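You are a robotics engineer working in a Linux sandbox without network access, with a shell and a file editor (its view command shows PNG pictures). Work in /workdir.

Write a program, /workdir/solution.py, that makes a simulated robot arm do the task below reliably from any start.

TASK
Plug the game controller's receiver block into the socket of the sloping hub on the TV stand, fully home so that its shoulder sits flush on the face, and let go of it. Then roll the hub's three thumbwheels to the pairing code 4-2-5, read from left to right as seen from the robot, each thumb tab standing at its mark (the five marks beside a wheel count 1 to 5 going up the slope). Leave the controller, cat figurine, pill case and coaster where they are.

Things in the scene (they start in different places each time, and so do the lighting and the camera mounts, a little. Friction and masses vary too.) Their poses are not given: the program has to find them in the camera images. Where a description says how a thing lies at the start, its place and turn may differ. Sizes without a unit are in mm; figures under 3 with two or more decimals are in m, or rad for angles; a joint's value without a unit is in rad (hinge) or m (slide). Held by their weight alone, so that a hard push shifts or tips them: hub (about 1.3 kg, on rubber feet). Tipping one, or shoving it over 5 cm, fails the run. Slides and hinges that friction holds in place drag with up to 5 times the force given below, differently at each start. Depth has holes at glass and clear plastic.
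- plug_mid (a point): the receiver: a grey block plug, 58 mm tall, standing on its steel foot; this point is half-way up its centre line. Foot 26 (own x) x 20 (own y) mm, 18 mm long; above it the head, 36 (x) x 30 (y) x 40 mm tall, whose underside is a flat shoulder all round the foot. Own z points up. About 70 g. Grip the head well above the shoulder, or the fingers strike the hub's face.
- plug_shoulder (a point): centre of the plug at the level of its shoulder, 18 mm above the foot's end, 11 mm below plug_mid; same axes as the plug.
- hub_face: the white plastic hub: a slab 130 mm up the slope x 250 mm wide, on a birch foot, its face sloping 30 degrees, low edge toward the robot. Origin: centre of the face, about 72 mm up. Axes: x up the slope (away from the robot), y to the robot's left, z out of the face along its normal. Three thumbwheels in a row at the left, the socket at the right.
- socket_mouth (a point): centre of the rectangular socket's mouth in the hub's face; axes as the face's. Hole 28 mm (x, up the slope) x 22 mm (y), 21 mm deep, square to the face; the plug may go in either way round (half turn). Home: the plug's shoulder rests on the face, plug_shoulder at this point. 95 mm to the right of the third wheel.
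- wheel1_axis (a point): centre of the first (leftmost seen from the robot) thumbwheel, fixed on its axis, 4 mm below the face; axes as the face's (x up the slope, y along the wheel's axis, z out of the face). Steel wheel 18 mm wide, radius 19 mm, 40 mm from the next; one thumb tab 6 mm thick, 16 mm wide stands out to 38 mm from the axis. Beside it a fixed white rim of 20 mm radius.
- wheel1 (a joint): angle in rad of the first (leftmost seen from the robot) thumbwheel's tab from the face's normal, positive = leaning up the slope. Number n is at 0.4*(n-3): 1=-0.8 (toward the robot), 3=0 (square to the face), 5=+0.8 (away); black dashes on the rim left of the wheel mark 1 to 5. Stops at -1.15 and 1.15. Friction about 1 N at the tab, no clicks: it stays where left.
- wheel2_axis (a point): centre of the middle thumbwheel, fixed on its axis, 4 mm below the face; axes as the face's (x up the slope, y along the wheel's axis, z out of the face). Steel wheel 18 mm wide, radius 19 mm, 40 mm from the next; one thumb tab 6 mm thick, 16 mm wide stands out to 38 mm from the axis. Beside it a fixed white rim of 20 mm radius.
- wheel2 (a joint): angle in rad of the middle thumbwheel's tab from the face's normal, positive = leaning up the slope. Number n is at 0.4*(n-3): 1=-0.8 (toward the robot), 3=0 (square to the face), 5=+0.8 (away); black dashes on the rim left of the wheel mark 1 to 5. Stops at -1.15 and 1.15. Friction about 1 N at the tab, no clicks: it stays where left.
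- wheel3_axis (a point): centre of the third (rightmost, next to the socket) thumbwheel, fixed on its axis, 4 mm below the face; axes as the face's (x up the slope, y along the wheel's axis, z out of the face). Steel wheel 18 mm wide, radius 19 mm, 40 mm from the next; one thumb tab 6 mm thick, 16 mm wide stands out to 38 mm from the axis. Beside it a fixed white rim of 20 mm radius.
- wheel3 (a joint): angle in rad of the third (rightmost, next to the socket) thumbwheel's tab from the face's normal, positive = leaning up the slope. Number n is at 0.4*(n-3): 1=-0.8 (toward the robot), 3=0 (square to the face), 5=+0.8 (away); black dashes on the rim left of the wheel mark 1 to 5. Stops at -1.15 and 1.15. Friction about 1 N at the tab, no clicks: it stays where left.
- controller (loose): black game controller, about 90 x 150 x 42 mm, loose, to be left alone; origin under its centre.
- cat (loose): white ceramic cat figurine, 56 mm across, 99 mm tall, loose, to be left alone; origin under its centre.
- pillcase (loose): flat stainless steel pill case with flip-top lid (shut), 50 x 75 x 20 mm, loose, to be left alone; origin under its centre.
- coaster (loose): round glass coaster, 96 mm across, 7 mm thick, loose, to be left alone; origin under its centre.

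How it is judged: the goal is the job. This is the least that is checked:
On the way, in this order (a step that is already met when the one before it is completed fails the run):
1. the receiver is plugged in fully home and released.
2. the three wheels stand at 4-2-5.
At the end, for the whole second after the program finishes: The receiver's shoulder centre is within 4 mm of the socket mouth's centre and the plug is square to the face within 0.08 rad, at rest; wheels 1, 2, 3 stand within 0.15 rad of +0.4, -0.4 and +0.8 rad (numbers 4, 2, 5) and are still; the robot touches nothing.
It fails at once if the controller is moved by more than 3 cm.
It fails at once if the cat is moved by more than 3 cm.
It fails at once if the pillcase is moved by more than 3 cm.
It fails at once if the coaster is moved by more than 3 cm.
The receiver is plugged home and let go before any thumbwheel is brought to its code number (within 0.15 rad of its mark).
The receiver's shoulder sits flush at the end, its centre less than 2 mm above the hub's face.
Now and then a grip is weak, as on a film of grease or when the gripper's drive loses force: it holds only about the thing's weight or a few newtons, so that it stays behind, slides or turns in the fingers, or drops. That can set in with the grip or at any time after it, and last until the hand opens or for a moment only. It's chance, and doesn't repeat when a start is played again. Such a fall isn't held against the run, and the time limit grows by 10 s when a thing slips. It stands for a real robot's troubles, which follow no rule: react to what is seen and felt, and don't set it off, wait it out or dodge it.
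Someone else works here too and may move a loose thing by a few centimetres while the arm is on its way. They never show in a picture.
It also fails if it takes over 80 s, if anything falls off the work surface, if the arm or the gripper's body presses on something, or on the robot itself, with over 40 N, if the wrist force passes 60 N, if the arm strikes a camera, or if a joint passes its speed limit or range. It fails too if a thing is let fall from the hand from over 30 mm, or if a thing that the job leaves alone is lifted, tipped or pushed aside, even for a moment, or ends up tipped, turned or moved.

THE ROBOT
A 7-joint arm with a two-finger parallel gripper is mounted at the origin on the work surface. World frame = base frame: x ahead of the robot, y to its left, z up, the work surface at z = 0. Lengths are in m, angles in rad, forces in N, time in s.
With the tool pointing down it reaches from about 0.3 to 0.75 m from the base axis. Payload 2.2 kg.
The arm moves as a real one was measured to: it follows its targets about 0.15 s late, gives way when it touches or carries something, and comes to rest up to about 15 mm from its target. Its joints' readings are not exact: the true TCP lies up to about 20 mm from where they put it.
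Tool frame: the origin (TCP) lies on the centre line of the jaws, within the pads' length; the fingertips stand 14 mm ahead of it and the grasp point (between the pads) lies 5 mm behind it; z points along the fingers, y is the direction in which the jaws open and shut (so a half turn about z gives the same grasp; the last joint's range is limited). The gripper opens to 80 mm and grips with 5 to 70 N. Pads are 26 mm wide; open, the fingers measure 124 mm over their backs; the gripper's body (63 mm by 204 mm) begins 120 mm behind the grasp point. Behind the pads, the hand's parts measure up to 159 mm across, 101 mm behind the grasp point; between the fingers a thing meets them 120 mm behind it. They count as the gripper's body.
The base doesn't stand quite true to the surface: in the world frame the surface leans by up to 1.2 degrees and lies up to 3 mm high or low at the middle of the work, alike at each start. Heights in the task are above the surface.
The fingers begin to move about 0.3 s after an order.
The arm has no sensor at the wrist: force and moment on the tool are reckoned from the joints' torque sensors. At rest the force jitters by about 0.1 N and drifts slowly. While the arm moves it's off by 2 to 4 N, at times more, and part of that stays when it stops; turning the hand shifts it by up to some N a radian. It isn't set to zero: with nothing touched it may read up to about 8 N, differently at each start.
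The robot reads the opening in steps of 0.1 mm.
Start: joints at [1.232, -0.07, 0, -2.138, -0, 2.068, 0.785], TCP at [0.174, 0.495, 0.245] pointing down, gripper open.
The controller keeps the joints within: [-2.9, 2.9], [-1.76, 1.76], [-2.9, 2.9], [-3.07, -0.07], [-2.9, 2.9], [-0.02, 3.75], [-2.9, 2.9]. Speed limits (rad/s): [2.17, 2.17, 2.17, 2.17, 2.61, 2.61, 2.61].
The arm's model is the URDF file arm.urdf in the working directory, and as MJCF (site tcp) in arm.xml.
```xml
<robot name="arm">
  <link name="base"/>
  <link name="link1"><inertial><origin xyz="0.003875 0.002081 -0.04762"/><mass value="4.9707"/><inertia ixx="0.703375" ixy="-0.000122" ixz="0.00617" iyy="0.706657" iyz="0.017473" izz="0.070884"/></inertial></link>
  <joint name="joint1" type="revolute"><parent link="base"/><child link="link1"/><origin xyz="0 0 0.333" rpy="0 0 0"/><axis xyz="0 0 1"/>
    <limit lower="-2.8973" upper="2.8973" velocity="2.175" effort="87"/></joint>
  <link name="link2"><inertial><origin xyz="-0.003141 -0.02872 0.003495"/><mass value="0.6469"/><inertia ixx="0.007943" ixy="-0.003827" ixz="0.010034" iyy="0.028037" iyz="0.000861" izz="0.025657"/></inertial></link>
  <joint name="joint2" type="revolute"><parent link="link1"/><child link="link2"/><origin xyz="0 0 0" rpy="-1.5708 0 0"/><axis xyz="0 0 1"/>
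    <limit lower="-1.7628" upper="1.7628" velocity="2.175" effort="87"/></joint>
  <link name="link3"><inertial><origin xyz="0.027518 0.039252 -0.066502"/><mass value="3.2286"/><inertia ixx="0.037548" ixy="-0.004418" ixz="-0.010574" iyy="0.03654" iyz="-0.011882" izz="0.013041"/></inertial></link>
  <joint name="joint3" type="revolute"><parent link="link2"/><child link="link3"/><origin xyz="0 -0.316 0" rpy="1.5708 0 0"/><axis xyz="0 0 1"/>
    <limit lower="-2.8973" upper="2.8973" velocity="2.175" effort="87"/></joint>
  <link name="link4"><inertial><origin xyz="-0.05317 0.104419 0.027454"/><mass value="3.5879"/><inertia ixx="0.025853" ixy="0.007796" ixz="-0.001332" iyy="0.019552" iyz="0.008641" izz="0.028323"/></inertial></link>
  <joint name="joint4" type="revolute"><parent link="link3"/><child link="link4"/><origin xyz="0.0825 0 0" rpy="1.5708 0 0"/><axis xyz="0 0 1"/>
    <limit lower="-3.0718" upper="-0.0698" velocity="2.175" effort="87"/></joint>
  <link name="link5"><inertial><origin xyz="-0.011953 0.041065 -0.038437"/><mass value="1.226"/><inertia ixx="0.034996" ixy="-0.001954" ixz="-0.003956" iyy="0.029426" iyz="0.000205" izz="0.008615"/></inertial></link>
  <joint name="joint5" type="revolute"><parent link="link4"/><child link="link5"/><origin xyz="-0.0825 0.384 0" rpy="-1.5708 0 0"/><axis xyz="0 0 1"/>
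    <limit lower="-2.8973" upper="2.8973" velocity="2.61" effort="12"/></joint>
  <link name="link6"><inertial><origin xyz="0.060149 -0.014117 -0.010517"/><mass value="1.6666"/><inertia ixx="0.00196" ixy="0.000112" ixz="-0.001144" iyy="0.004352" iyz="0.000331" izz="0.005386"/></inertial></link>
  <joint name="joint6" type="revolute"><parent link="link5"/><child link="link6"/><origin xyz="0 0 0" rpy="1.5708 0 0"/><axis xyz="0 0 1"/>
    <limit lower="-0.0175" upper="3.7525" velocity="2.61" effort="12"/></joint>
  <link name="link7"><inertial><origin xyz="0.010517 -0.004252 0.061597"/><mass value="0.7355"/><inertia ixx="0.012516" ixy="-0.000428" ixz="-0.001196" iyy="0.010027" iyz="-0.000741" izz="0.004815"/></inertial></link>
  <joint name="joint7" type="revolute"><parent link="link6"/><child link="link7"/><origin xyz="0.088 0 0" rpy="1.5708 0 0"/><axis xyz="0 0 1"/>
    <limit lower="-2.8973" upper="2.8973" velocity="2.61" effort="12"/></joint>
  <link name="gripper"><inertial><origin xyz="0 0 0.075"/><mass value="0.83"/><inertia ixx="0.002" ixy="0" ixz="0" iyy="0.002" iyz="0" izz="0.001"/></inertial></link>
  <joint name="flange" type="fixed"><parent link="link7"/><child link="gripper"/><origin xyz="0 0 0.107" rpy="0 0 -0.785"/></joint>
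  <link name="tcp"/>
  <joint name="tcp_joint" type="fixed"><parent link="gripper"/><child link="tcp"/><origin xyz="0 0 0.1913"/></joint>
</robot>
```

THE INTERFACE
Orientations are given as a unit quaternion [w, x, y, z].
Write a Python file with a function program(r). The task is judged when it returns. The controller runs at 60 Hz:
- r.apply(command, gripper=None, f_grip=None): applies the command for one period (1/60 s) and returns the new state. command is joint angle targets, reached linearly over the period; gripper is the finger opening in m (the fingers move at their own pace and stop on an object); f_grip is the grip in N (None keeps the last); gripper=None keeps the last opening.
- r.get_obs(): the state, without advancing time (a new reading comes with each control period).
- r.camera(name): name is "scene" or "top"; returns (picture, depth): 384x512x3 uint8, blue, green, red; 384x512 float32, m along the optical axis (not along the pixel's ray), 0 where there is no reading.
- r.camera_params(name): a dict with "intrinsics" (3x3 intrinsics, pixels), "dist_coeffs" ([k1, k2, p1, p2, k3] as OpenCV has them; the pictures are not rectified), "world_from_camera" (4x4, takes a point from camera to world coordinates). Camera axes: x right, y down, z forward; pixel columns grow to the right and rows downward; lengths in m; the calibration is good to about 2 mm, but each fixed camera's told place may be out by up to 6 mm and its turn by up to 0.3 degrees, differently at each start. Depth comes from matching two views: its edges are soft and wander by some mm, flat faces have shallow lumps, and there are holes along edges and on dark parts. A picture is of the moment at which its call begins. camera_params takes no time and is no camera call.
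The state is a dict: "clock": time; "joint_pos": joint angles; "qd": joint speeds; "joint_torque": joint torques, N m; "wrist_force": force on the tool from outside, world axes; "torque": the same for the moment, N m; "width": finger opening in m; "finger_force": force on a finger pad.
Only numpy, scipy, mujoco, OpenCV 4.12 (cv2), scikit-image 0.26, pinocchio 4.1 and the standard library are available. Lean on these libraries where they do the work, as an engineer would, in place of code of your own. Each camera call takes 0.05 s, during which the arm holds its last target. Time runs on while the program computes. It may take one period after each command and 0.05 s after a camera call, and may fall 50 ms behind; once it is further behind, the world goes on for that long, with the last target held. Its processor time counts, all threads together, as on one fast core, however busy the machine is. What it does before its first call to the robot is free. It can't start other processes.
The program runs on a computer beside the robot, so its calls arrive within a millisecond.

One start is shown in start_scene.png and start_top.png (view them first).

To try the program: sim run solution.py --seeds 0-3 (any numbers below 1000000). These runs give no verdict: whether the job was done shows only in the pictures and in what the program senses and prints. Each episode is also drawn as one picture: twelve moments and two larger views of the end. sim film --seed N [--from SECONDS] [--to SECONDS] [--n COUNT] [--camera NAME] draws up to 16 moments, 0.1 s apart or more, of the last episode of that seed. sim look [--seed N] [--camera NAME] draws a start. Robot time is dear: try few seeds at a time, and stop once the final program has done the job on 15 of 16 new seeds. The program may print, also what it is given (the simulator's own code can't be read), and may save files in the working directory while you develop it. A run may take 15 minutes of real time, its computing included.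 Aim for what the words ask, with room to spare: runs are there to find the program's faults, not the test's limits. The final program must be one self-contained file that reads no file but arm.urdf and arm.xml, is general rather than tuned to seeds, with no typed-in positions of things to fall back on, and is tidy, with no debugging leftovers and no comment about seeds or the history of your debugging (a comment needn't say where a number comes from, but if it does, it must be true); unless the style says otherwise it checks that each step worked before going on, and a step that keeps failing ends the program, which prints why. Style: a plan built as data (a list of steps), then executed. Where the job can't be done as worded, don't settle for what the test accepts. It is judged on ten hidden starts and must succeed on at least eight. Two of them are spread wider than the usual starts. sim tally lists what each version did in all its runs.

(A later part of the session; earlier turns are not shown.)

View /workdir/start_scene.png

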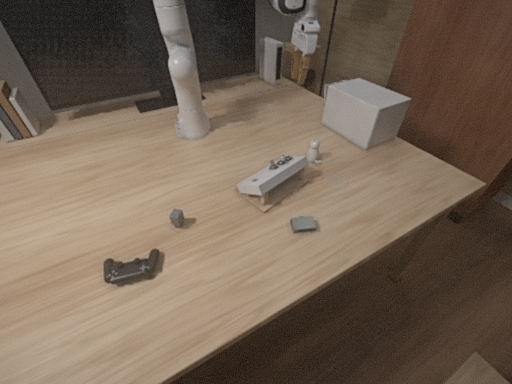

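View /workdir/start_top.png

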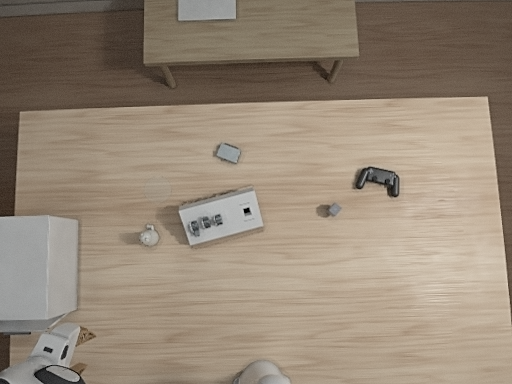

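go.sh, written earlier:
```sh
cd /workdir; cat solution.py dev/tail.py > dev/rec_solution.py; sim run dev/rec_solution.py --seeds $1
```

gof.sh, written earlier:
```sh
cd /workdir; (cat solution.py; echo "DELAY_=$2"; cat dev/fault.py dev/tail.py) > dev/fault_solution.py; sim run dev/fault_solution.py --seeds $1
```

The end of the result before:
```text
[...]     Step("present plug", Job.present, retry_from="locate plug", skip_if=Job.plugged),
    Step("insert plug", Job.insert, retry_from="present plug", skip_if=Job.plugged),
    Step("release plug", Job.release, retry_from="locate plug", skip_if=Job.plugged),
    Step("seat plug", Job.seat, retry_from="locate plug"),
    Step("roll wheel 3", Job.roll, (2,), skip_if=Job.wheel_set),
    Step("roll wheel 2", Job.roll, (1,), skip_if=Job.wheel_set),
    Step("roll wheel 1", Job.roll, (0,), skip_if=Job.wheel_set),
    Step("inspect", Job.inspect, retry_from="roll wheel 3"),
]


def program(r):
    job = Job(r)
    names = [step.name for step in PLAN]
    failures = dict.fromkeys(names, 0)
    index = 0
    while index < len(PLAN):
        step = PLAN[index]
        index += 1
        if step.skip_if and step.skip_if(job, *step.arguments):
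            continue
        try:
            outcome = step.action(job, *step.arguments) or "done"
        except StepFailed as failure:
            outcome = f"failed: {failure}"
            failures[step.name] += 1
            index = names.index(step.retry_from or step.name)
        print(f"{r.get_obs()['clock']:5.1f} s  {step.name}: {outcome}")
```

```bash
cd /workdir && sed -n 338,416p solution.py; echo ......; sed -n 1020,1088p solution.py; echo .....; sed -n 1395,1404p solution.py; cat dev/go.sh dev/gof.sh dev/tail.py
```

```bash
cd /workdir && bash dev/go.sh 7
```

```text
        return np.c_[pull, np.cross(points - T[:3, 3], pull)] @ motion

    def match(self):
        """How many pieces lie where the model puts them, and how many should; a crease need not show."""
        agree = self.weight * np.exp(-(self.residual(self.belief.x) / 0.6) ** 2)
        return np.array([agree.sum(), np.where(self.outline, 1, self.weight).sum()])


# ---------------------------------------------------------------- estimation

class Belief:
    """One Gaussian over the camera mounts, the joints' reading errors and the poses of the things."""

    MOUNT = {"top": np.r_[0:6], "scene": np.r_[6:12]}
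    JOINTS, SLACK, TABLE, HUB, PLUG = np.r_[12:19], np.r_[19:22], np.r_[22:25], np.r_[25:28], np.r_[28:34]
    PIXEL_NOISE = 0.5

    def __init__(self, kinematics, cameras):
        self.kinematics, self.cameras = kinematics, cameras
        self.x, self.P = np.zeros(34), np.eye(34)
        for mount in self.MOUNT.values():
            self.forget(mount, [4 * MM] * 3 + [0.003] * 3)
        self.forget(self.JOINTS, 0.01)
        self.forget(self.SLACK, 1 * MM)
        self.forget(self.TABLE, [3 * MM, 0.015, 0.015])
        self.q, self.fingers = None, []
        self.plug_on, self.plug_base = None, np.eye(4)

    def forget(self, index, sigma, value=0.0):
        self.x[index] = value
        self.P[index, :] = self.P[:, index] = 0
        self.P[index, index] = np.square(sigma)

    def loosen(self, index, sigma):
        self.P[index, index] += np.square(sigma)

    def set_hand(self, q, width):
        self.q, self.fingers = q, fingers(width)

    def put_plug(self, parent, T, sigma):
        """The plug is at T in its parent's frame, give or take sigma along and about the parent's axes."""
        self.plug_on, self.plug_base = parent, T
        self.forget(self.PLUG, sigma)

    def bodies(self):
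        return ["hub", "hand"] + (["plug"] if self.plug_on else [])

    def shape(self, body):
        return {"hub": [SLAB, MOUTH], "hand": self.fingers, "plug": PLUG}[body]

    def unknowns_of(self, name, body):
        own = {"table": self.TABLE, "hub": np.r_[self.TABLE, self.HUB], "hand": np.r_[self.JOINTS, self.SLACK]}
        return np.r_[self.MOUNT[name], np.r_[own[self.plug_on], self.PLUG] if body == "plug" else own[body]]

    def frame(self, body, x=None):
        x = self.x if x is None else x
        if body in self.MOUNT:
            return nudged(self.cameras[body].told, x[self.MOUNT[body]])
        if body == "table":
            height, *lean = x[self.TABLE]
            return pose((0.5, 0, height), (*lean, 0)) @ pose((-0.5, 0, 0))
        if body == "hub":
            *place, yaw = x[self.HUB]
            return self.frame("table", x) @ pose((*place, FACE_HEIGHT), (0, 0, yaw)) @ pose(turn=(0, -SLOPE, 0))
        if body == "hand":
            return self.hand(self.q, x)
        return self.frame(self.plug_on, x) @ self.plug_in_parent(x)

    def hand(self, q, x=None):
        x = self.x if x is None else x
        T = self.kinematics.tool(q + x[self.JOINTS])
        T[:3, 3] += x[self.SLACK]
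        return T

    def plug_in_parent(self, x=None):
        return nudged(self.plug_base, (self.x if x is None else x)[self.PLUG])

    def in_camera(self, name, body, x):
        return inv(self.frame(name, x)) @ self.frame(body, x)
......
        if not self.holding():
            self.last_seen, self.belief.plug_on = self.arm.tool[:3, 3], None
            raise StepFailed("the plug has slipped out of the fingers")

    def see_held_plug(self):
        """Measure where the plug sits between the pads; return its twist from the planned grip, in tool axes."""
        self.check_hold()
        belief, gripped = self.belief, inv(self.grasp.tool)
        start, expected = belief.save(), belief.plug_in_parent()
        sigma = [3 * MM, 0.2 * MM, 3 * MM, 0.003, 0.04, 0.003]
        guesses = [("hand", pose((0, 0, slide * MM)) @ expected, sigma) for slide in (0, -5, 5, 10, 15)]
        quality = share(best_plug(belief, guesses, 1.0))
        if quality < 0.55:
            near = belief.save()
            belief.restore(start)
            sigma = [6 * MM, 0.2 * MM, 6 * MM, 0.003, 0.15, 0.003]
            guesses = [("hand", pose((0, 0, 8 * MM), (0, turn, 0)) @ pose((0, 0, (slide - 8) * MM)) @ gripped, sigma)
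                       for slide in (-20, -10, 0, 10, 20) for turn in np.arange(-1.0, 1.01, 0.2)]
            far = share(best_plug(belief, guesses, 2.0, 5))
            if far < quality + 0.05:
                belief.restore(near)
            if max(far, quality) < 0.3:
                belief.restore(start)
                raise StepFailed("the plug cannot be made out between the fingers")
        return twist(gripped, belief.plug_in_parent())

    # -- handling the plug

    def choose_grasp(self, plug, support):
        """From above across the head's narrow side if it can be; else so that the plug can be stood up. Or None."""
        points = self.obstacles(plug[:3, 3])
        points = points[np.linalg.norm(points - plug[:3, 3], axis=1) < 0.22]
        options = []
        pitches = [(self.lean, 0)] + [(side * size, 1 + (size > 1.1)) for size in (0.8, 1.05, 1.3, 1.57, 2.3)
                                      for side in (-1, 1)]
        for quarter, (pitch, regrips) in product(range(4), pitches):
            width = (36 if quarter % 2 else 30) * MM
            height = HEAD_HEIGHT / 2 if regrips else self.GRIP_HEIGHT
            tool = plug @ pose((0, 0, height), (0, 0, quarter * np.pi / 2)) @ pose(turn=(0, pitch, 0)) @ DOWN
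            if tool[2, 2] > -0.64 or abs(tool[:3, 1] @ support[:3, 2]) > 0.3:
                continue
            lowest = carry(inv(support) @ tool, fingers(width)[0].corners)[:, 2].min()
            tool = pose(support[:3, 2] * max(5 * MM - lowest, 0)) @ tool
            q = self.arm.posture(tool @ self.APPROACH)
            if q is None or not self.arm.reaches(self.arm.solve(tool, q), tool):
                continue
            regrips = max(regrips, quarter % 2)
            for spare in (40 * MM, 26 * MM, 16 * MM):
                room = min(self.clearance(T, width + spare, points) for T in (tool, tool @ self.APPROACH))
                cost = 4 * regrips + abs(pitch) + 0.2 * abs(q[6] - np.pi / 4) - 20 * spare + 600 * max(0.01 - room, 0)
                if room > 0:
                    options.append((cost, Grasp(inv(plug) @ tool, width, width + spare, regrips)))
        return min(options, key=lambda option: option[0], default=(0, None))[1]

    def pick(self, grasp):
        arm, belief = self.arm, self.belief
        arm.jaws(grasp.opening, wait=False)
        arm.swing(belief.frame("plug") @ grasp.tool @ self.APPROACH, 0.16)
        arm.settle(3 * MM)
        self.look()
        before = belief.frame("plug")
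        belief.loosen(Belief.PLUG, [1.5 * MM, 1.5 * MM, 0, 0, 0, 0.03])
        match = belief.fit({"plug": 2})["plug"]
        if match[1] > 8 and (share(match) < 0.45 or np.linalg.norm(twist(before, belief.frame("plug"))[:3]) > 6 * MM):
            raise StepFailed("the plug has been moved")
        tool = belief.frame("plug") @ grasp.tool
        arm.move(tool @ pose((0, 0, -35 * MM)), tool, speed=0.09, force_limit=12.0)
        arm.settle(1 * MM, 0.7)
        held = inv(arm.tool) @ belief.frame("plug")
.....
            outcome = step.action(job, *step.arguments) or "done"
        except StepFailed as failure:
            outcome = f"failed: {failure}"
            failures[step.name] += 1
            index = names.index(step.retry_from or step.name)
        print(f"{r.get_obs()['clock']:5.1f} s  {step.name}: {outcome}")
        if failures[step.name] >= step.tries:
            print(f"Giving up: '{step.name}' failed {step.tries} times.")
            return
    print("The plug is home and the code is set.")
cd /workdir; cat solution.py dev/tail.py > dev/rec_solution.py; sim run dev/rec_solution.py --seeds $1
cd /workdir; (cat solution.py; echo "DELAY_=$2"; cat dev/fault.py dev/tail.py) > dev/fault_solution.py; sim run dev/fault_solution.py --seeds $1


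# ---- development recorder
import pickle as _pk, os as _os, traceback as _tb
_prog=program; _L={'looks':[],'steps':[],'fits':[]}
_shoot=Job.shoot
def _s(self,frames=2):
    _shoot(self,frames);b=self.belief
    _L['looks'].append(dict(t=self.robot.get_obs()['clock'],state=b.save(),q=b.q,w=self.robot.get_obs()['width'],cams={n:((c.picture*3).round().astype(np.uint16)[60:330,60:440],(np.clip(c.depth,0,6)*1e4).astype(np.uint16)[60:330,60:440]) for n,c in b.cameras.items()},fits=[],grasp=self.grasp and tuple(self.grasp),tabs=list(self.tabs)))
Job.shoot=_s
_fit=Belief.fit
def _f(self,radii,*a,**k):
    m=_fit(self,radii,*a,**k);_L['looks'][-1]['fits'].append((dict(radii),m));return m
Belief.fit=_f
_step=Arm.step
def _st(self,aim,soft=None):
    if _L['looks'] and 'after' not in _L['looks'][-1]:_L['looks'][-1]['after']=self.belief.save()
    _step(self,aim,soft);_L['steps'].append((aim,self.obs,self.belief.x.copy(),soft is not None))
Arm.step=_st
def program(r):
    for v in _L.values():v.clear()
    P={n:r.camera_params(n) for n in CAMERAS}
    try:_prog(r)
    except Exception:print(_tb.format_exc())
    finally:
        k='%d'%(abs(P['top']['world_from_camera'][0,3]*1e6)%1e4);print('rec',k)
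        _pk.dump(dict(_L,P=P),open('/workdir/dev/rec/%s.pkl'%k,'wb'))
```

```text
seed 7: ran (42.44 s, 1.19 s of it while the program computed)
  peaks (forces smoothed over 0.04 s; joint_speed as a share of its limit): {'wrist_N': 9.1, 'joint_speed': 0.51}
  printed:
      0.7 s  survey: hub at [ 0.601  0.042 -0.163], tabs at -0.27, +0.50, -0.58
      3.1 s  locate plug: on the table at [ 0.394 -0.378  0.016]
      8.1 s  take plug: fingers at 28.5 mm
     11.1 s  present plug: it has slid +1, +1 mm and turned +0.00 rad in the fingers
     19.1 s  insert plug: 18.2 mm deep after 3.0 s of searching
     20.7 s  release plug: done
     22.1 s  seat plug: shoulder +0.5 mm off the face, tilt 0.008 rad
     28.4 s  roll wheel 3: the tab was felt at its mark
     34.0 s  roll wheel 2: the tab was felt at its mark
     39.3 s  roll wheel 1: the tab was felt at its mark
     41.1 s  inspect: tabs at +0.43, -0.20, +0.86
    The plug is home and the code is set.
    rec 9570
seed 7 drawn, picture: /workdir/pics/film_23_7.png
1 run
```

```bash
cd /workdir && cat dev/s3.py; python dev/s3.py 9570 11 19.2 8
```

View /workdir/pics/film_23_7.png

```text
from rp import *
L=load(sys.argv[1]);b=at(L,0);t0,t1=float(sys.argv[2]),float(sys.argv[3]);n=int(sys.argv[4])
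S=L['steps'];F=ndimage.uniform_filter1d(np.array([s[1]['wrist_force'] for s in S]),5,axis=0)
for k in range(0,len(S),n):
    aim,o,x,soft=S[k]
    if t0<o['clock']<t1:
        H=inv(b.frame('hub',x));A=H@b.hand(S[max(k-6,0)][0],x);T=H@b.hand(o['joint_pos'],x)
        print('%.2f'%o['clock'],'S' if soft else ' ',(T[:3,3]*1e3).round(1),'err',(twist(A,T)*1e3).round(1),'F',(H[:3,:3]@F[k]).round(1),'w %.1f %.1f'%(o['width']*1e3,o['finger_force']))
11.26   [  0.4 -84.9  72. ] err [ 0.6  0.4  0.2  1.6 -1.2  2.2] F [ 1.1 -4.1  1.1] w 28.5 43.8
11.39   [ -0.1 -84.9  71.5] err [ 0.   0.3  0.2  1.5 -0.   2.5] F [ 1.7 -5.5  0.4] w 28.5 43.8
11.53   [ -2.  -85.6  67.5] err [-1.8 -0.5  0.1  0.3  2.5  2.7] F [ 0.7 -5.   0. ] w 28.5 43.8
11.66   [ -1.6 -85.8  61.1] err [-1.1 -0.8  0.7 -0.   0.2  1.9] F [ 0.4 -4.2  1.1] w 28.5 43.8
11.79   [ -0.3 -85.3  57.2] err [ 0.4 -0.3  0.8  0.4 -1.9  1.2] F [-0.3 -3.8  0.8] w 28.5 43.8
11.93   [  0.1 -85.2  56.2] err [ 0.9 -0.2  0.2  0.4 -1.6  1.2] F [-1.8 -4.6  0.1] w 28.5 43.8
12.31 S [  0.6 -85.4  56.1] err [ 1.1 -0.2  0.3  0.4 -1.9  1.2] F [ 0.5 -5.  -1. ] w 28.5 43.8
12.44 S [ -0.5 -85.3  55.2] err [ 0.1 -0.2 -0.1 -0.2  1.   0.4] F [-0.6 -4.8  1. ] w 28.5 43.8
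12.57 S [ -1.2 -85.   53.5] err [-0.5 -0.  -0.7 -0.5  2.  -0.3] F [-0.5 -3.1  1. ] w 28.5 43.8
12.71 S [ -1.  -85.1  52.6] err [-0.3 -0.1 -0.6 -0.1  0.8 -0.6] F [ 1.3 -1.4  1.5] w 28.5 43.8
12.84 S [ -1.  -85.4  52.1] err [-0.2 -0.4 -0.1 -0.2  0.1 -1. ] F [ 1.2 -2.3  0.8] w 28.5 43.8
12.97 S [ -1.2 -85.2  51.3] err [-0.5 -0.2  0.1  0.1  0.2 -0.8] F [-0.2 -3.   1.9] w 28.5 43.8
13.11 S [ -1.1 -84.9  50.3] err [-0.4  0.1  0.   0.4  0.1 -0.5] F [-0.1 -3.7  2.5] w 28.5 43.8
13.24 S [ -0.8 -85.1  49.3] err [-0.1 -0.  -0.1  0.3  0.  -0.3] F [ 0.5 -4.6  1.5] w 28.5 43.8
13.38 S [ -0.8 -85.1  48.6] err [-0.1 -0.1 -0.1  0.3  0.2 -0.3] F [ 0.1 -4.6  1.5] w 28.5 43.8
13.51 S [ -0.9 -85.   47.8] err [-0.2  0.  -0.1  0.4  0.1  0.6] F [ 1.  -4.5  2. ] w 28.5 43.8
13.64 S [ -0.8 -85.   47.1] err [-0.1  0.  -0.   0.4  0.   0.6] F [ 0.5 -4.5  1.9] w 28.5 43.8
13.78 S [ -0.8 -85.   46.2] err [-0.   0.  -0.   0.5  0.1  0.5] F [-0.1 -4.7  1.7] w 28.5 43.8
13.91 S [ -0.8 -85.1  45.4] err [-0.  -0.1 -0.1  0.4  0.1  1.1] F [-0.4 -4.7  1.4] w 28.5 43.8
14.04 S [ -0.7 -85.   45. ] err [-0.  -0.   0.3  0.4  0.1  0.9] F [-0.7 -3.9  3.1] w 28.5 43.8
14.18 S [ -0.8 -85.   44.9] err [-0.  -0.   1.   0.3  0.1  0.5] F [-0.9 -4.7  3. ] w 28.5 43.8
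14.31 S [ -0.8 -85.1  44.9] err [-0.  -0.1  1.7  0.2  0.1  0.5] F [-0.8 -4.8  3.7] w 28.5 43.8
14.44 S [ -0.8 -85.   44.9] err [-0.  -0.   2.1  0.2  0.1  0.9] F [-0.6 -5.1  3.9] w 28.5 43.8
14.57 S [ -0.9 -84.9  44.9] err [ 0.6  0.1  2.3 -1.3 -0.5 -0.1] F [-1.3 -5.4  4.8] w 28.5 43.8
14.71 S [ -1.1 -84.9  44.7] err [ 1.6  0.1  2.2 -1.1 -2.3 -0.9] F [-1.4 -6.   6.2] w 28.5 43.8
14.84 S [ -1.3 -85.   44.6] err [ 2.8  0.   2.1 -0.3 -5.  -1.4] F [ 0.2 -7.2  7.7] w 28.5 43.8
14.97 S [ -1.8 -85.   44.6] err [ 3.8  0.   2.1  0.5 -8.  -1. ] F [ 1.7 -7.   5.8] w 28.5 43.8
15.11 S [ -1.5 -85.   44.6] err [ 4.3  0.   2.1  0.7 -8.9 -1. ] F [ 0.5 -5.9  6.7] w 28.5 43.8
15.24 S [ -1.5 -85.   44.6] err [ 3.3  0.   2.1  0.5 -8.3 -1. ] F [ 0.4 -5.7  6.1] w 28.5 43.8
15.38 S [ -1.5 -85.1  44.7] err [ 2.  -0.1  2.2 -0.1 -6.5 -0.9] F [ 0.5 -5.4  4.8] w 28.5 43.8
15.51 S [ -1.3 -85.1  44.8] err [ 0.7 -0.1  2.3 -1.  -3.7 -0.5] F [-0.2 -4.4  4.1] w 28.5 43.8
15.64 S [ -1.  -85.2  44.9] err [-0.5 -0.2  2.4 -1.8 -0.5 -1. ] F [-0.6 -4.8  4.6] w 28.5 43.8
15.78 S [ -0.6 -85.3  44.9] err [-1.5 -0.3  2.4 -2.1  2.5 -1.9] F [-1.9 -3.6  4.9] w 28.5 43.8
15.91 S [  0.7 -85.4  45. ] err [-1.7 -0.4  2.6 -1.8  3.4 -1.7] F [-2.  -3.   4.7] w 28.5 43.8
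16.04 S [  3.  -85.3  45. ] err [-0.8 -0.3  2.5 -1.2  1.9 -1.2] F [-1.9 -5.7  4.3] w 28.5 43.8
16.18 S [  4.3 -84.4  45. ] err [-0.6  0.2  2.5 -0.4  1.1  0.4] F [-1.8 -4.5  4.2] w 28.5 43.8
16.31 S [  4.  -83.9  44.9] err [-0.6  0.   2.4 -0.1  1.5  1.1] F [-0.4 -5.4  5.2] w 28.5 43.8
16.44 S [  3.9 -83.9  44.9] err [ 0.5 -0.1  2.4  0.   1.4  1.1] F [ 0.3 -5.8  5.5] w 28.5 43.8
16.57 S [  3.7 -83.8  44.8] err [ 1.6 -0.1  2.3  0.5 -0.3  1. ] F [ 0.  -5.9  7.5] w 28.5 43.8
16.71 S [  3.1 -83.8  44.8] err [ 2.4 -0.1  2.3  1.5 -3.5  0.5] F [ 1.5 -6.5  5.9] w 28.5 43.8
16.84 S [  1.2 -83.8  44.7] err [ 2.  -0.1  2.3  1.9 -3.7  1.4] F [ 3.1 -6.8  5.8] w 28.5 43.8
16.98 S [ -1.1 -83.8  44.7] err [ 1.1 -0.1  2.2  1.3 -2.3  1.5] F [ 2.8 -7.9  6.8] w 28.5 43.8
17.11 S [ -4.6 -83.9  44. ] err [-0.8 -0.2  1.5  0.7  0.7  1.2] F [ 3.4 -6.   0.1] w 28.5 43.8
17.24 S [ -4.6 -83.9  43.8] err [ 0.6 -0.2  1.4  0.9 -2.6  1.2] F [ 4.1 -5.8  1.3] w 28.5 43.8
17.38 S [ -4.7 -84.2  43.2] err [ 1.6 -0.2  1.3  0.7 -3.1  0.4] F [ 3.7 -4.4  1.6] w 28.5 43.8
17.51 S [ -2.6 -84.2  42.2] err [ 3.2  0.3  1.   0.9 -5.9 -0.1] F [ 0.5 -4.4  0.3] w 28.5 43.8
17.64 S [ -3.9 -84.5  39.2] err [ 1.1 -0.2 -0.2  0.6 -3.2 -0.5] F [ 2.  -4.1  1.3] w 28.5 43.8
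17.77 S [ -3.8 -84.6  36.8] err [ 0.9 -0.4 -0.4  0.5 -2.6 -0.7] F [-0.8 -3.9  0.6] w 28.5 43.8
17.91 S [ -3.7 -84.3  34.9] err [ 0.9 -0.1  0.1  0.5 -1.6 -0.2] F [-0.6 -3.1  2.1] w 28.5 43.8
18.04 S [ -3.7 -84.3  32.7] err [ 0.9 -0.1  0.3  0.6 -2.  -0.2] F [ 0.5 -4.5  3.2] w 28.5 43.8
18.18 S [ -3.8 -84.5  30.1] err [ 0.9 -0.3  0.2  0.5 -2.1 -0.4] F [-0.2 -4.9  1.9] w 28.5 43.8
18.31 S [ -3.7 -84.5  27.6] err [ 1.  -0.4  0.   0.4 -2.1 -0.6] F [ 0.6 -4.4  5.8] w 28.5 43.8
18.44 S [ -3.3 -84.4  27.3] err [ 1.3 -0.3  2.2  0.5 -2.8 -0.4] F [-1.6 -5.5 11.7] w 28.5 43.8
18.57 S [ -3.4 -84.4  27.3] err [ 1.3 -0.3  3.9  0.3 -2.6 -0.1] F [-1.7 -5.2 11.6] w 28.5 43.8
18.71 S [ -3.1 -84.4  27.5] err [ 1.5 -0.2  4.2  0.3 -3.1 -0.2] F [-1.1 -4.8  5.7] w 28.5 43.8
18.84 S [ -2.8 -84.4  27.7] err [ 0.9 -0.1  1.6  0.1 -1.9 -0.1] F [ 0.1 -4.7  0.2] w 28.5 43.9
```

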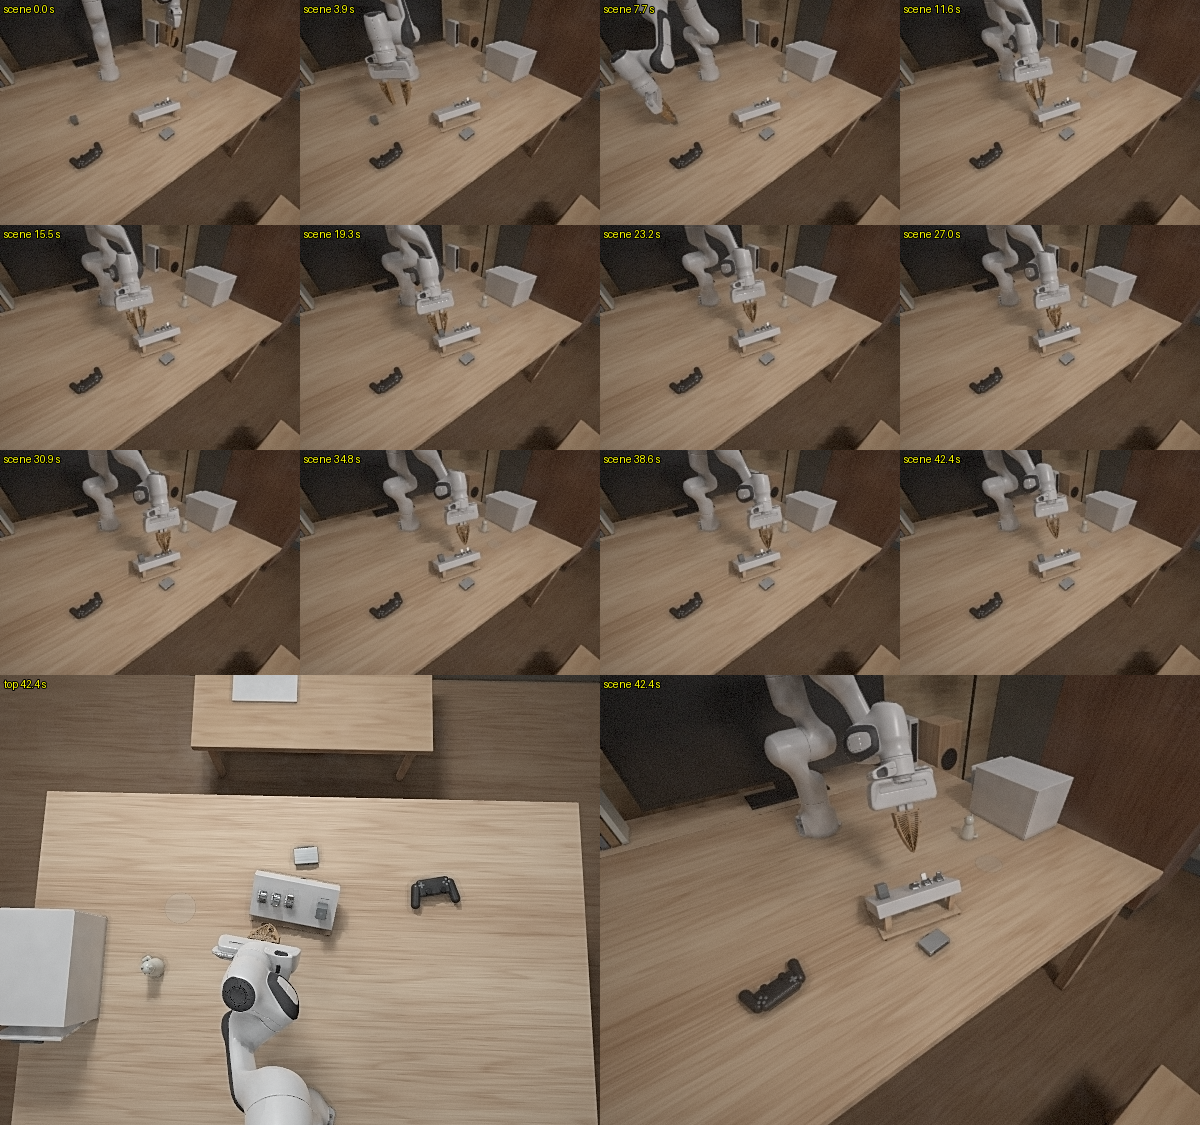

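```bash
cd /workdir && cat dev/rp.py dev/s1.py dev/s2.py; ls -lt dev/rec; python dev/s3.py 9570 28.4 34 10
```

```bash
cd /workdir && sim film --seed 7 --from 29.5 --to 34 --n 12 --camera scene; sim film --help | head -20
```

```text
import sys,pickle,time;sys.path[:0]=['dev','.']
from solution import *;from dbg import *
np.set_printoptions(precision=2,suppress=True,linewidth=220)
def load(k):
    return pickle.load(open('dev/rec/%s.pkl'%k,'rb'))
def at(L,i,key='state'):
    l=L['looks'][i];C={n:Camera(L['P'][n]) for n in CAMERAS}
    for n,(p,d) in l['cams'].items():
        if p.dtype==np.uint16:
            pad=((60,54),(60,72));p=np.pad(p.astype(np.float32)/3,pad+((0,0),));d=np.pad(d.astype(np.float32)/1e4,pad)
        C[n].picture,C[n].depth=p,d
    b=Belief(Kinematics(),C);b.restore(l.get(key,l['state']));b.set_hand(l['q'],l['w']);return b
def show(b,c,size=(30,24),z=10,bodies=None):
    V=[Edges(b,n,x) for n in CAMERAS for x in bodies or b.bodies()];V=[v for v in V if len(v.points)]
    for v in V:v.measure(1.5)
    return np.hstack([draw(b,n,c,size,z,V) for n in CAMERAS])
from rp import *
L=load(sys.argv[1]);R=[]
for i,l in enumerate(L['looks']):
    b0=at(L,i);b=at(L,i,'after')
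    print(i,'%.1f'%l['t'],'hand innov',twist(b0.frame('hand'),b.frame('hand'))*1e3,'hub',(b.x[b.HUB]-b0.x[b.HUB])*1e3,[(k,m.round().tolist()) for f in l['fits'][-6:] for k,m in f[1].items()])
    if b.plug_on:print('     plug',b.plug_on,b.plug_in_parent()[:3,3]*1e3,b.x[b.PLUG]*1e3)
    if str(i) in sys.argv[2:]:R.append(show(b,b.frame('hand')[:3,3]-(0,0,.015),(30,26),8))
if R:
    R+=[R[0]*0]*(len(R)%2);cv2.imwrite('dev/a.png',np.vstack([np.hstack(R[i:i+2]) for i in range(0,len(R),2)]))
from rp import *
L=load(sys.argv[1]);R=[]
A=np.arange(-1.2,1.21,.04)
for a in sys.argv[2:]:
    i,w=map(int,a.split(':'));b=at(L,i,'after');ang=L['looks'][i]['tabs'];V=[TabView(b,n,w) for n in CAMERAS];im=np.full((290,700,3),255,np.uint8);o=[]
    for v in V:
        for j in range(3):
            if j!=w and ang[j] is not None:v.fixed=v.with_tab(v.fixed,j,ang[j])
    D=[[v.with_tab(v.fixed,w,x) for x in A] for v in V]
    for c,col in((V[0].depth_misfit(D[0]),(0,0,0)),(V[1].depth_misfit(D[1]),(0,160,0)),(2*V[1].colour_misfit(D[1]),(255,0,0)),(2*V[0].colour_misfit(D[0]),(0,0,255))):
        o.append(A[c.argmin()]);cv2.polylines(im,[np.c_[350+A*280,280-(c-c.min())*2].astype(np.int32)],False,col,2)
    for x in(-.8,-.4,0,.4,.8):cv2.line(im,(int(350+x*280),0),(int(350+x*280),290),(200,200,200))
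    print(a,np.array(o),read_tab(b,w,ang))
    up=lambda x:cv2.resize(x,None,fx=10,fy=10,interpolation=cv2.INTER_CUBIC)
    R.append(np.hstack([im]+[up(np.clip(v.picture*1.3,0,255).astype(np.uint8)) for v in V]+[up(cv2.applyColorMap(np.clip((v.blur(v.fixed[0],1.25)-v.depth+.02)/.06*255,0,255).astype(np.uint8),cv2.COLORMAP_TURBO)) for v in V]))
cv2.imwrite('dev/a.png',np.vstack(R))
for i in(4,5):
    b=at(L,i,'after');print((inv(b.frame('hub'))@b.frame('plug'))[:3,3]*1e3)
total 206168
-rw-r--r-- 1 agent agent 15163797 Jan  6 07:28 9570.pkl
-rw-r--r-- 1 agent agent 16840645 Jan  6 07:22 3305.pkl
-rw-r--r-- 1 agent agent 23669505 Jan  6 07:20 4820.pkl
-rw-r--r-- 1 agent agent 18668564 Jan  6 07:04 2783.pkl
-rw-r--r-- 1 agent agent 18350968 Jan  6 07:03 3985.pkl
-rw-r--r-- 1 agent agent 18371607 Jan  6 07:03 9968.pkl
-rw-r--r-- 1 agent agent 18324285 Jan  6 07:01 2902.pkl
-rw-r--r-- 1 agent agent 18589608 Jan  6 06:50 1.pkl
-rw-r--r-- 1 agent agent 63115943 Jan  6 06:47 0.pkl
28.49   [ 7.7  9.6 64.2] err [ 1.3 -0.3  0.2 -0.6 -3.8 -3.2] F [ 0.4 -4.5  0.5] w 0.5 0.0
28.66   [ 9.  12.3 64.6] err [-0.8 -0.4  0.6 -1.6  1.1 -2.2] F [-1.5 -5.7  0.3] w 0.5 0.0
28.82   [28.9 30.7 65.3] err [-2.7 -0.7  1.6  0.7  3.8  2.7] F [-0.3 -5.3  0.3] w 0.5 0.0
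28.99   [49.9 48.1 65.1] err [-0.5 -0.1  1.1  4.7 -2.4  1.7] F [-0.3 -4.3  0.4] w 0.5 0.0
29.16   [52.7 52.5 64.1] err [ 0.3  2.5  0.1  4.2 -1.   2.8] F [ 0.8 -4.3 -0.2] w 0.5 0.0
29.32   [51.7 50.8 62.7] err [-0.6  0.8 -0.9  1.6  1.9  1.3] F [ 1.2 -4.6  2. ] w 0.5 0.0
29.49   [46.5 47.6 55.6] err [-4.8 -2.5 -2.2 -4.7 12.2  0.7] F [ 0.8 -3.1  2.2] w 0.5 0.0
29.66   [46.1 49.7 46.6] err [-3.1 -0.4  0.8 -1.9  6.8  0.7] F [-1.3 -4.7  2.6] w 0.5 0.0
29.82   [46.2 49.8 36.3] err [-0.9 -0.3  1.8 -0.8  2.5  0.4] F [-0.2 -4.2  1.5] w 0.5 0.0
29.99   [45.4 49.4 29.6] err [-0.8 -0.6 -0.4 -0.3  1.9 -0.1] F [ 0.6 -3.4  2.2] w 0.5 0.0
30.16   [46.7 49.9 29.3] err [ 0.5 -0.1 -0.5  0.4 -0.  -0.3] F [-1.3 -3.6  3.7] w 0.5 0.0
30.32   [47.5 50.1 29.5] err [ 1.3  0.1 -0.2  0.8 -1.2 -0.4] F [-1.3 -3.9  2.4] w 0.5 0.0
30.49   [47.4 50.2 29.6] err [ 1.3  0.2 -0.2  0.8 -1.2 -0. ] F [-0.8 -3.4  2.6] w 0.5 0.0
30.66   [45.  50.9 29. ] err [ 0.3  0.9 -0.7 -0.5 -0.   0.6] F [-0.8 -3.3  2.1] w 0.5 0.0
30.82   [41.4 50.6 28.8] err [ 0.4  0.6 -1.4 -0.3 -0.3  0.2] F [ 1.2 -4.8  0.2] w 0.5 0.0
30.99   [36.2 50.  30.9] err [ 0.9 -0.  -0.7 -0.3 -0.7  0. ] F [ 1.4 -4.8  0.3] w 0.5 0.0
31.16   [29.3 50.6 34.2] err [ 0.   0.6  0.2 -0.   0.   0.4] F [ 3.6 -4.9 -1.5] w 0.5 0.7
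31.32   [28.  50.7 35.7] err [  5.    0.7  -0.3   3.9 -10.5  -1.2] F [ 5.1 -3.8 -0. ] w 0.5 1.9
31.49   [24.  50.8 37.2] err [  7.2   0.8   0.4   4.9 -13.8  -1.5] F [ 5.9 -4.7  1. ] w 0.5 2.3
31.66   [15.7 50.7 38.8] err [ 3.4  0.7  2.2  2.3 -6.8 -0.7] F [ 6.6 -3.3  3.3] w 0.5 2.2
31.82   [10.6 50.3 38. ] err [ 0.3  0.3  1.7  1.1 -1.8 -0.4] F [ 4.9 -2.6  3.5] w 0.5 2.3
31.99   [10.6 50.2 37.9] err [ 0.4  0.2  1.7  1.1 -1.7 -0.5] F [ 4.6 -3.2  3.9] w 0.5 1.9
32.16   [10.3 50.2 37.7] err [ 0.2  0.2  1.5  0.9 -1.2 -0.4] F [ 5.9 -2.8  4.6] w 0.5 2.3
32.33   [ 9.4 49.9 36.7] err [ 0.1 -0.1  0.8  0.1  0.   0.1] F [ 4.6 -2.4  4.9] w 0.5 2.4
32.49   [ 8.4 49.7 35.8] err [ 0.6 -0.3  0.4 -0.2 -0.8 -0.2] F [ 5.1 -2.5  4.6] w 0.5 2.5
32.66   [ 6.9 49.7 35.4] err [ 0.3 -0.3  0.5 -0.5 -0.1  0.1] F [ 6.3 -3.2  5.2] w 0.5 2.5
32.83   [ 6.4 49.6 35.4] err [ 0.3 -0.4  0.5 -0.5  0.2 -0. ] F [ 6.4 -4.2  4.3] w 0.5 2.5
32.99   [ 6.4 49.6 35.3] err [ 0.3 -0.4  0.5 -0.5  0.3  0.1] F [ 6.2 -3.9  4. ] w 0.5 2.4
33.16   [ 7.1 49.8 35.5] err [ 0.7 -0.2  0.6 -0.2 -0.7 -0.2] F [ 3.9 -4.5  3. ] w 0.5 1.1
33.33   [ 7.7 49.7 35.8] err [-3.2 -0.3 -1.  -2.1  1.3 -1.3] F [ 3.5 -3.4  1.4] w 0.5 0.3
33.49   [ 9.2 49.5 36.4] err [-3.9 -0.5 -1.4 -3.2  3.3 -3.4] F [-0.5 -4.3 -0. ] w 0.5 0.0
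33.66   [12.6 49.5 37.3] err [-0.6 -0.5 -0.8 -1.8 -0.1 -3. ] F [-0.4 -5.1  0.5] w 0.5 0.0
33.83   [16.5 51.3 46.7] err [ 1.3  1.2 -1.6 -0.2 -1.6 -1.5] F [-0.2 -4.7 -0.6] w 0.5 0.0
33.99   [17.3 50.4 59.6] err [-0.4  0.4 -3.1 -2.7  4.3 -0.1] F [ 0.3 -3.5 -0.1] w 0.5 0.0
```

```text
picture: /workdir/pics/part_2_7.png
usage: sim film [-h] [--seed SEED] [--from START] [--to STOP] [--n N]
                [--camera CAMERA]

options:
  -h, --help       show this help message and exit
  --seed SEED
  --from START
  --to STOP
  --n N
  --camera CAMERA
```

```bash
cd /workdir && python dev/s1.py 9570 3 4 5 6; python dev/s2.py 9570 7:0 7:1 7:2 >/dev/null; cp dev/a.png dev/b.png; python dev/s2.py 9570 7:0 7:1 7:2; python dev/s1.py 9570 3 4 5 6 >/dev/null
```

View /workdir/dev/a.png

View /workdir/dev/b.png

```text
0 0.3 hand innov [0. 0. 0. 0. 0. 0.] hub [ 600.65   42.26 -163.1 ] [('plug', [43.0, 56.0]), ('plug', [43.0, 56.0]), ('plug', [30.0, 58.0]), ('plug', [27.0, 54.0]), ('plug', [21.0, 49.0]), ('plug', [22.0, 49.0])]
1 3.0 hand innov [-10.22   2.35 -12.92   0.85  27.12   7.08] hub [ 4.02  0.3  -0.44] [('plug', [41.0, 57.0]), ('plug', [41.0, 56.0]), ('plug', [29.0, 57.0]), ('plug', [27.0, 54.0]), ('plug', [20.0, 49.0]), ('plug', [22.0, 48.0])]
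     plug table [ 394.3  -378.44   18.07] [ -0.87  -1.89   0.07  -0.11   0.11 159.37]
2 5.3 hand innov [ 3.5   1.92 -0.19  3.4  -3.5   5.83] hub [ 0.36  2.08 -0.66] [('hand', [33.0, 59.0]), ('hand', [34.0, 60.0]), ('plug', [33.0, 43.0])]
     plug table [ 394.   -376.2    18.07] [ -1.16   0.35   0.07  -0.21   0.24 160.66]
3 11.0 hand innov [-0.34 -0.38 -1.2  -0.66  1.48  0.68] hub [-0.39 -0.09 -0.21] [('plug', [25.0, 41.0]), ('plug', [25.0, 41.0]), ('plug', [25.0, 41.0]), ('plug', [25.0, 41.0]), ('plug', [26.0, 42.0]), ('plug', [26.0, 42.0])]
     plug hand [ 5.8   0.01 27.35] [ 1.34  0.01 -4.69  0.1   2.28  0.08]
4 12.2 hand innov [-0.02 -0.59  0.32 -0.34  0.13  0.24] hub [-0.16 -0.35  0.19] [('hub', [141.0, 215.0]), ('hand', [59.0, 80.0]), ('hand', [60.0, 80.0]), ('plug', [27.0, 41.0])]
     plug hand [ 5.52  0.   27.  ] [ 1.06  0.   -5.04  0.17 -5.52  0.1 ]
5 19.0 hand innov [-0.42 -0.02 -0.1  -0.17  0.19 -0.11] hub [ 0.04  0.02 -0.43] [('plug', [23.0, 31.0]), ('plug', [24.0, 32.0]), ('plug', [23.0, 31.0]), ('plug', [24.0, 32.0]), ('plug', [20.0, 25.0]), ('plug', [23.0, 31.0])]
     plug hand [ 7.34  0.01 26.71] [ 1.75  0.02 -0.17  0.04 16.77  0.04]
6 22.0 hand innov [-0.88  0.46 -0.22  0.1   0.36  0.22] hub [-0.08 -0.05 -0.58] [('hand', [42.0, 59.0]), ('hand', [42.0, 59.0]), ('plug', [33.0, 46.0]), ('plug', [33.0, 46.0]), ('plug', [32.0, 46.0]), ('plug', [33.0, 46.0])]
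     plug hub [ -0.38 -84.36   0.54] [-0.38  0.64  0.54  1.48 -7.96 11.97]
7 40.8 hand innov [0. 0. 0. 0. 0. 0.] hub [0. 0. 0.] [('hub', [163.0, 232.0]), ('hand', [37.0, 62.0]), ('hand', [37.0, 62.0])]
     plug hub [ -0.38 -84.36   0.54] [-0.38  0.64  0.54  1.48 -7.96 11.97]
7:0 [0.44 0.36 0.56 0.72] 0.4211711930889861
7:1 [-0.08 -0.16 -0.2  -1.16] -0.20135994588686035
7:2 [0.92 0.76 0.88 1.2 ] 0.8619955010570078
[  1.21 -85.37  28.57]
[ -0.61 -84.57   0.03]
```

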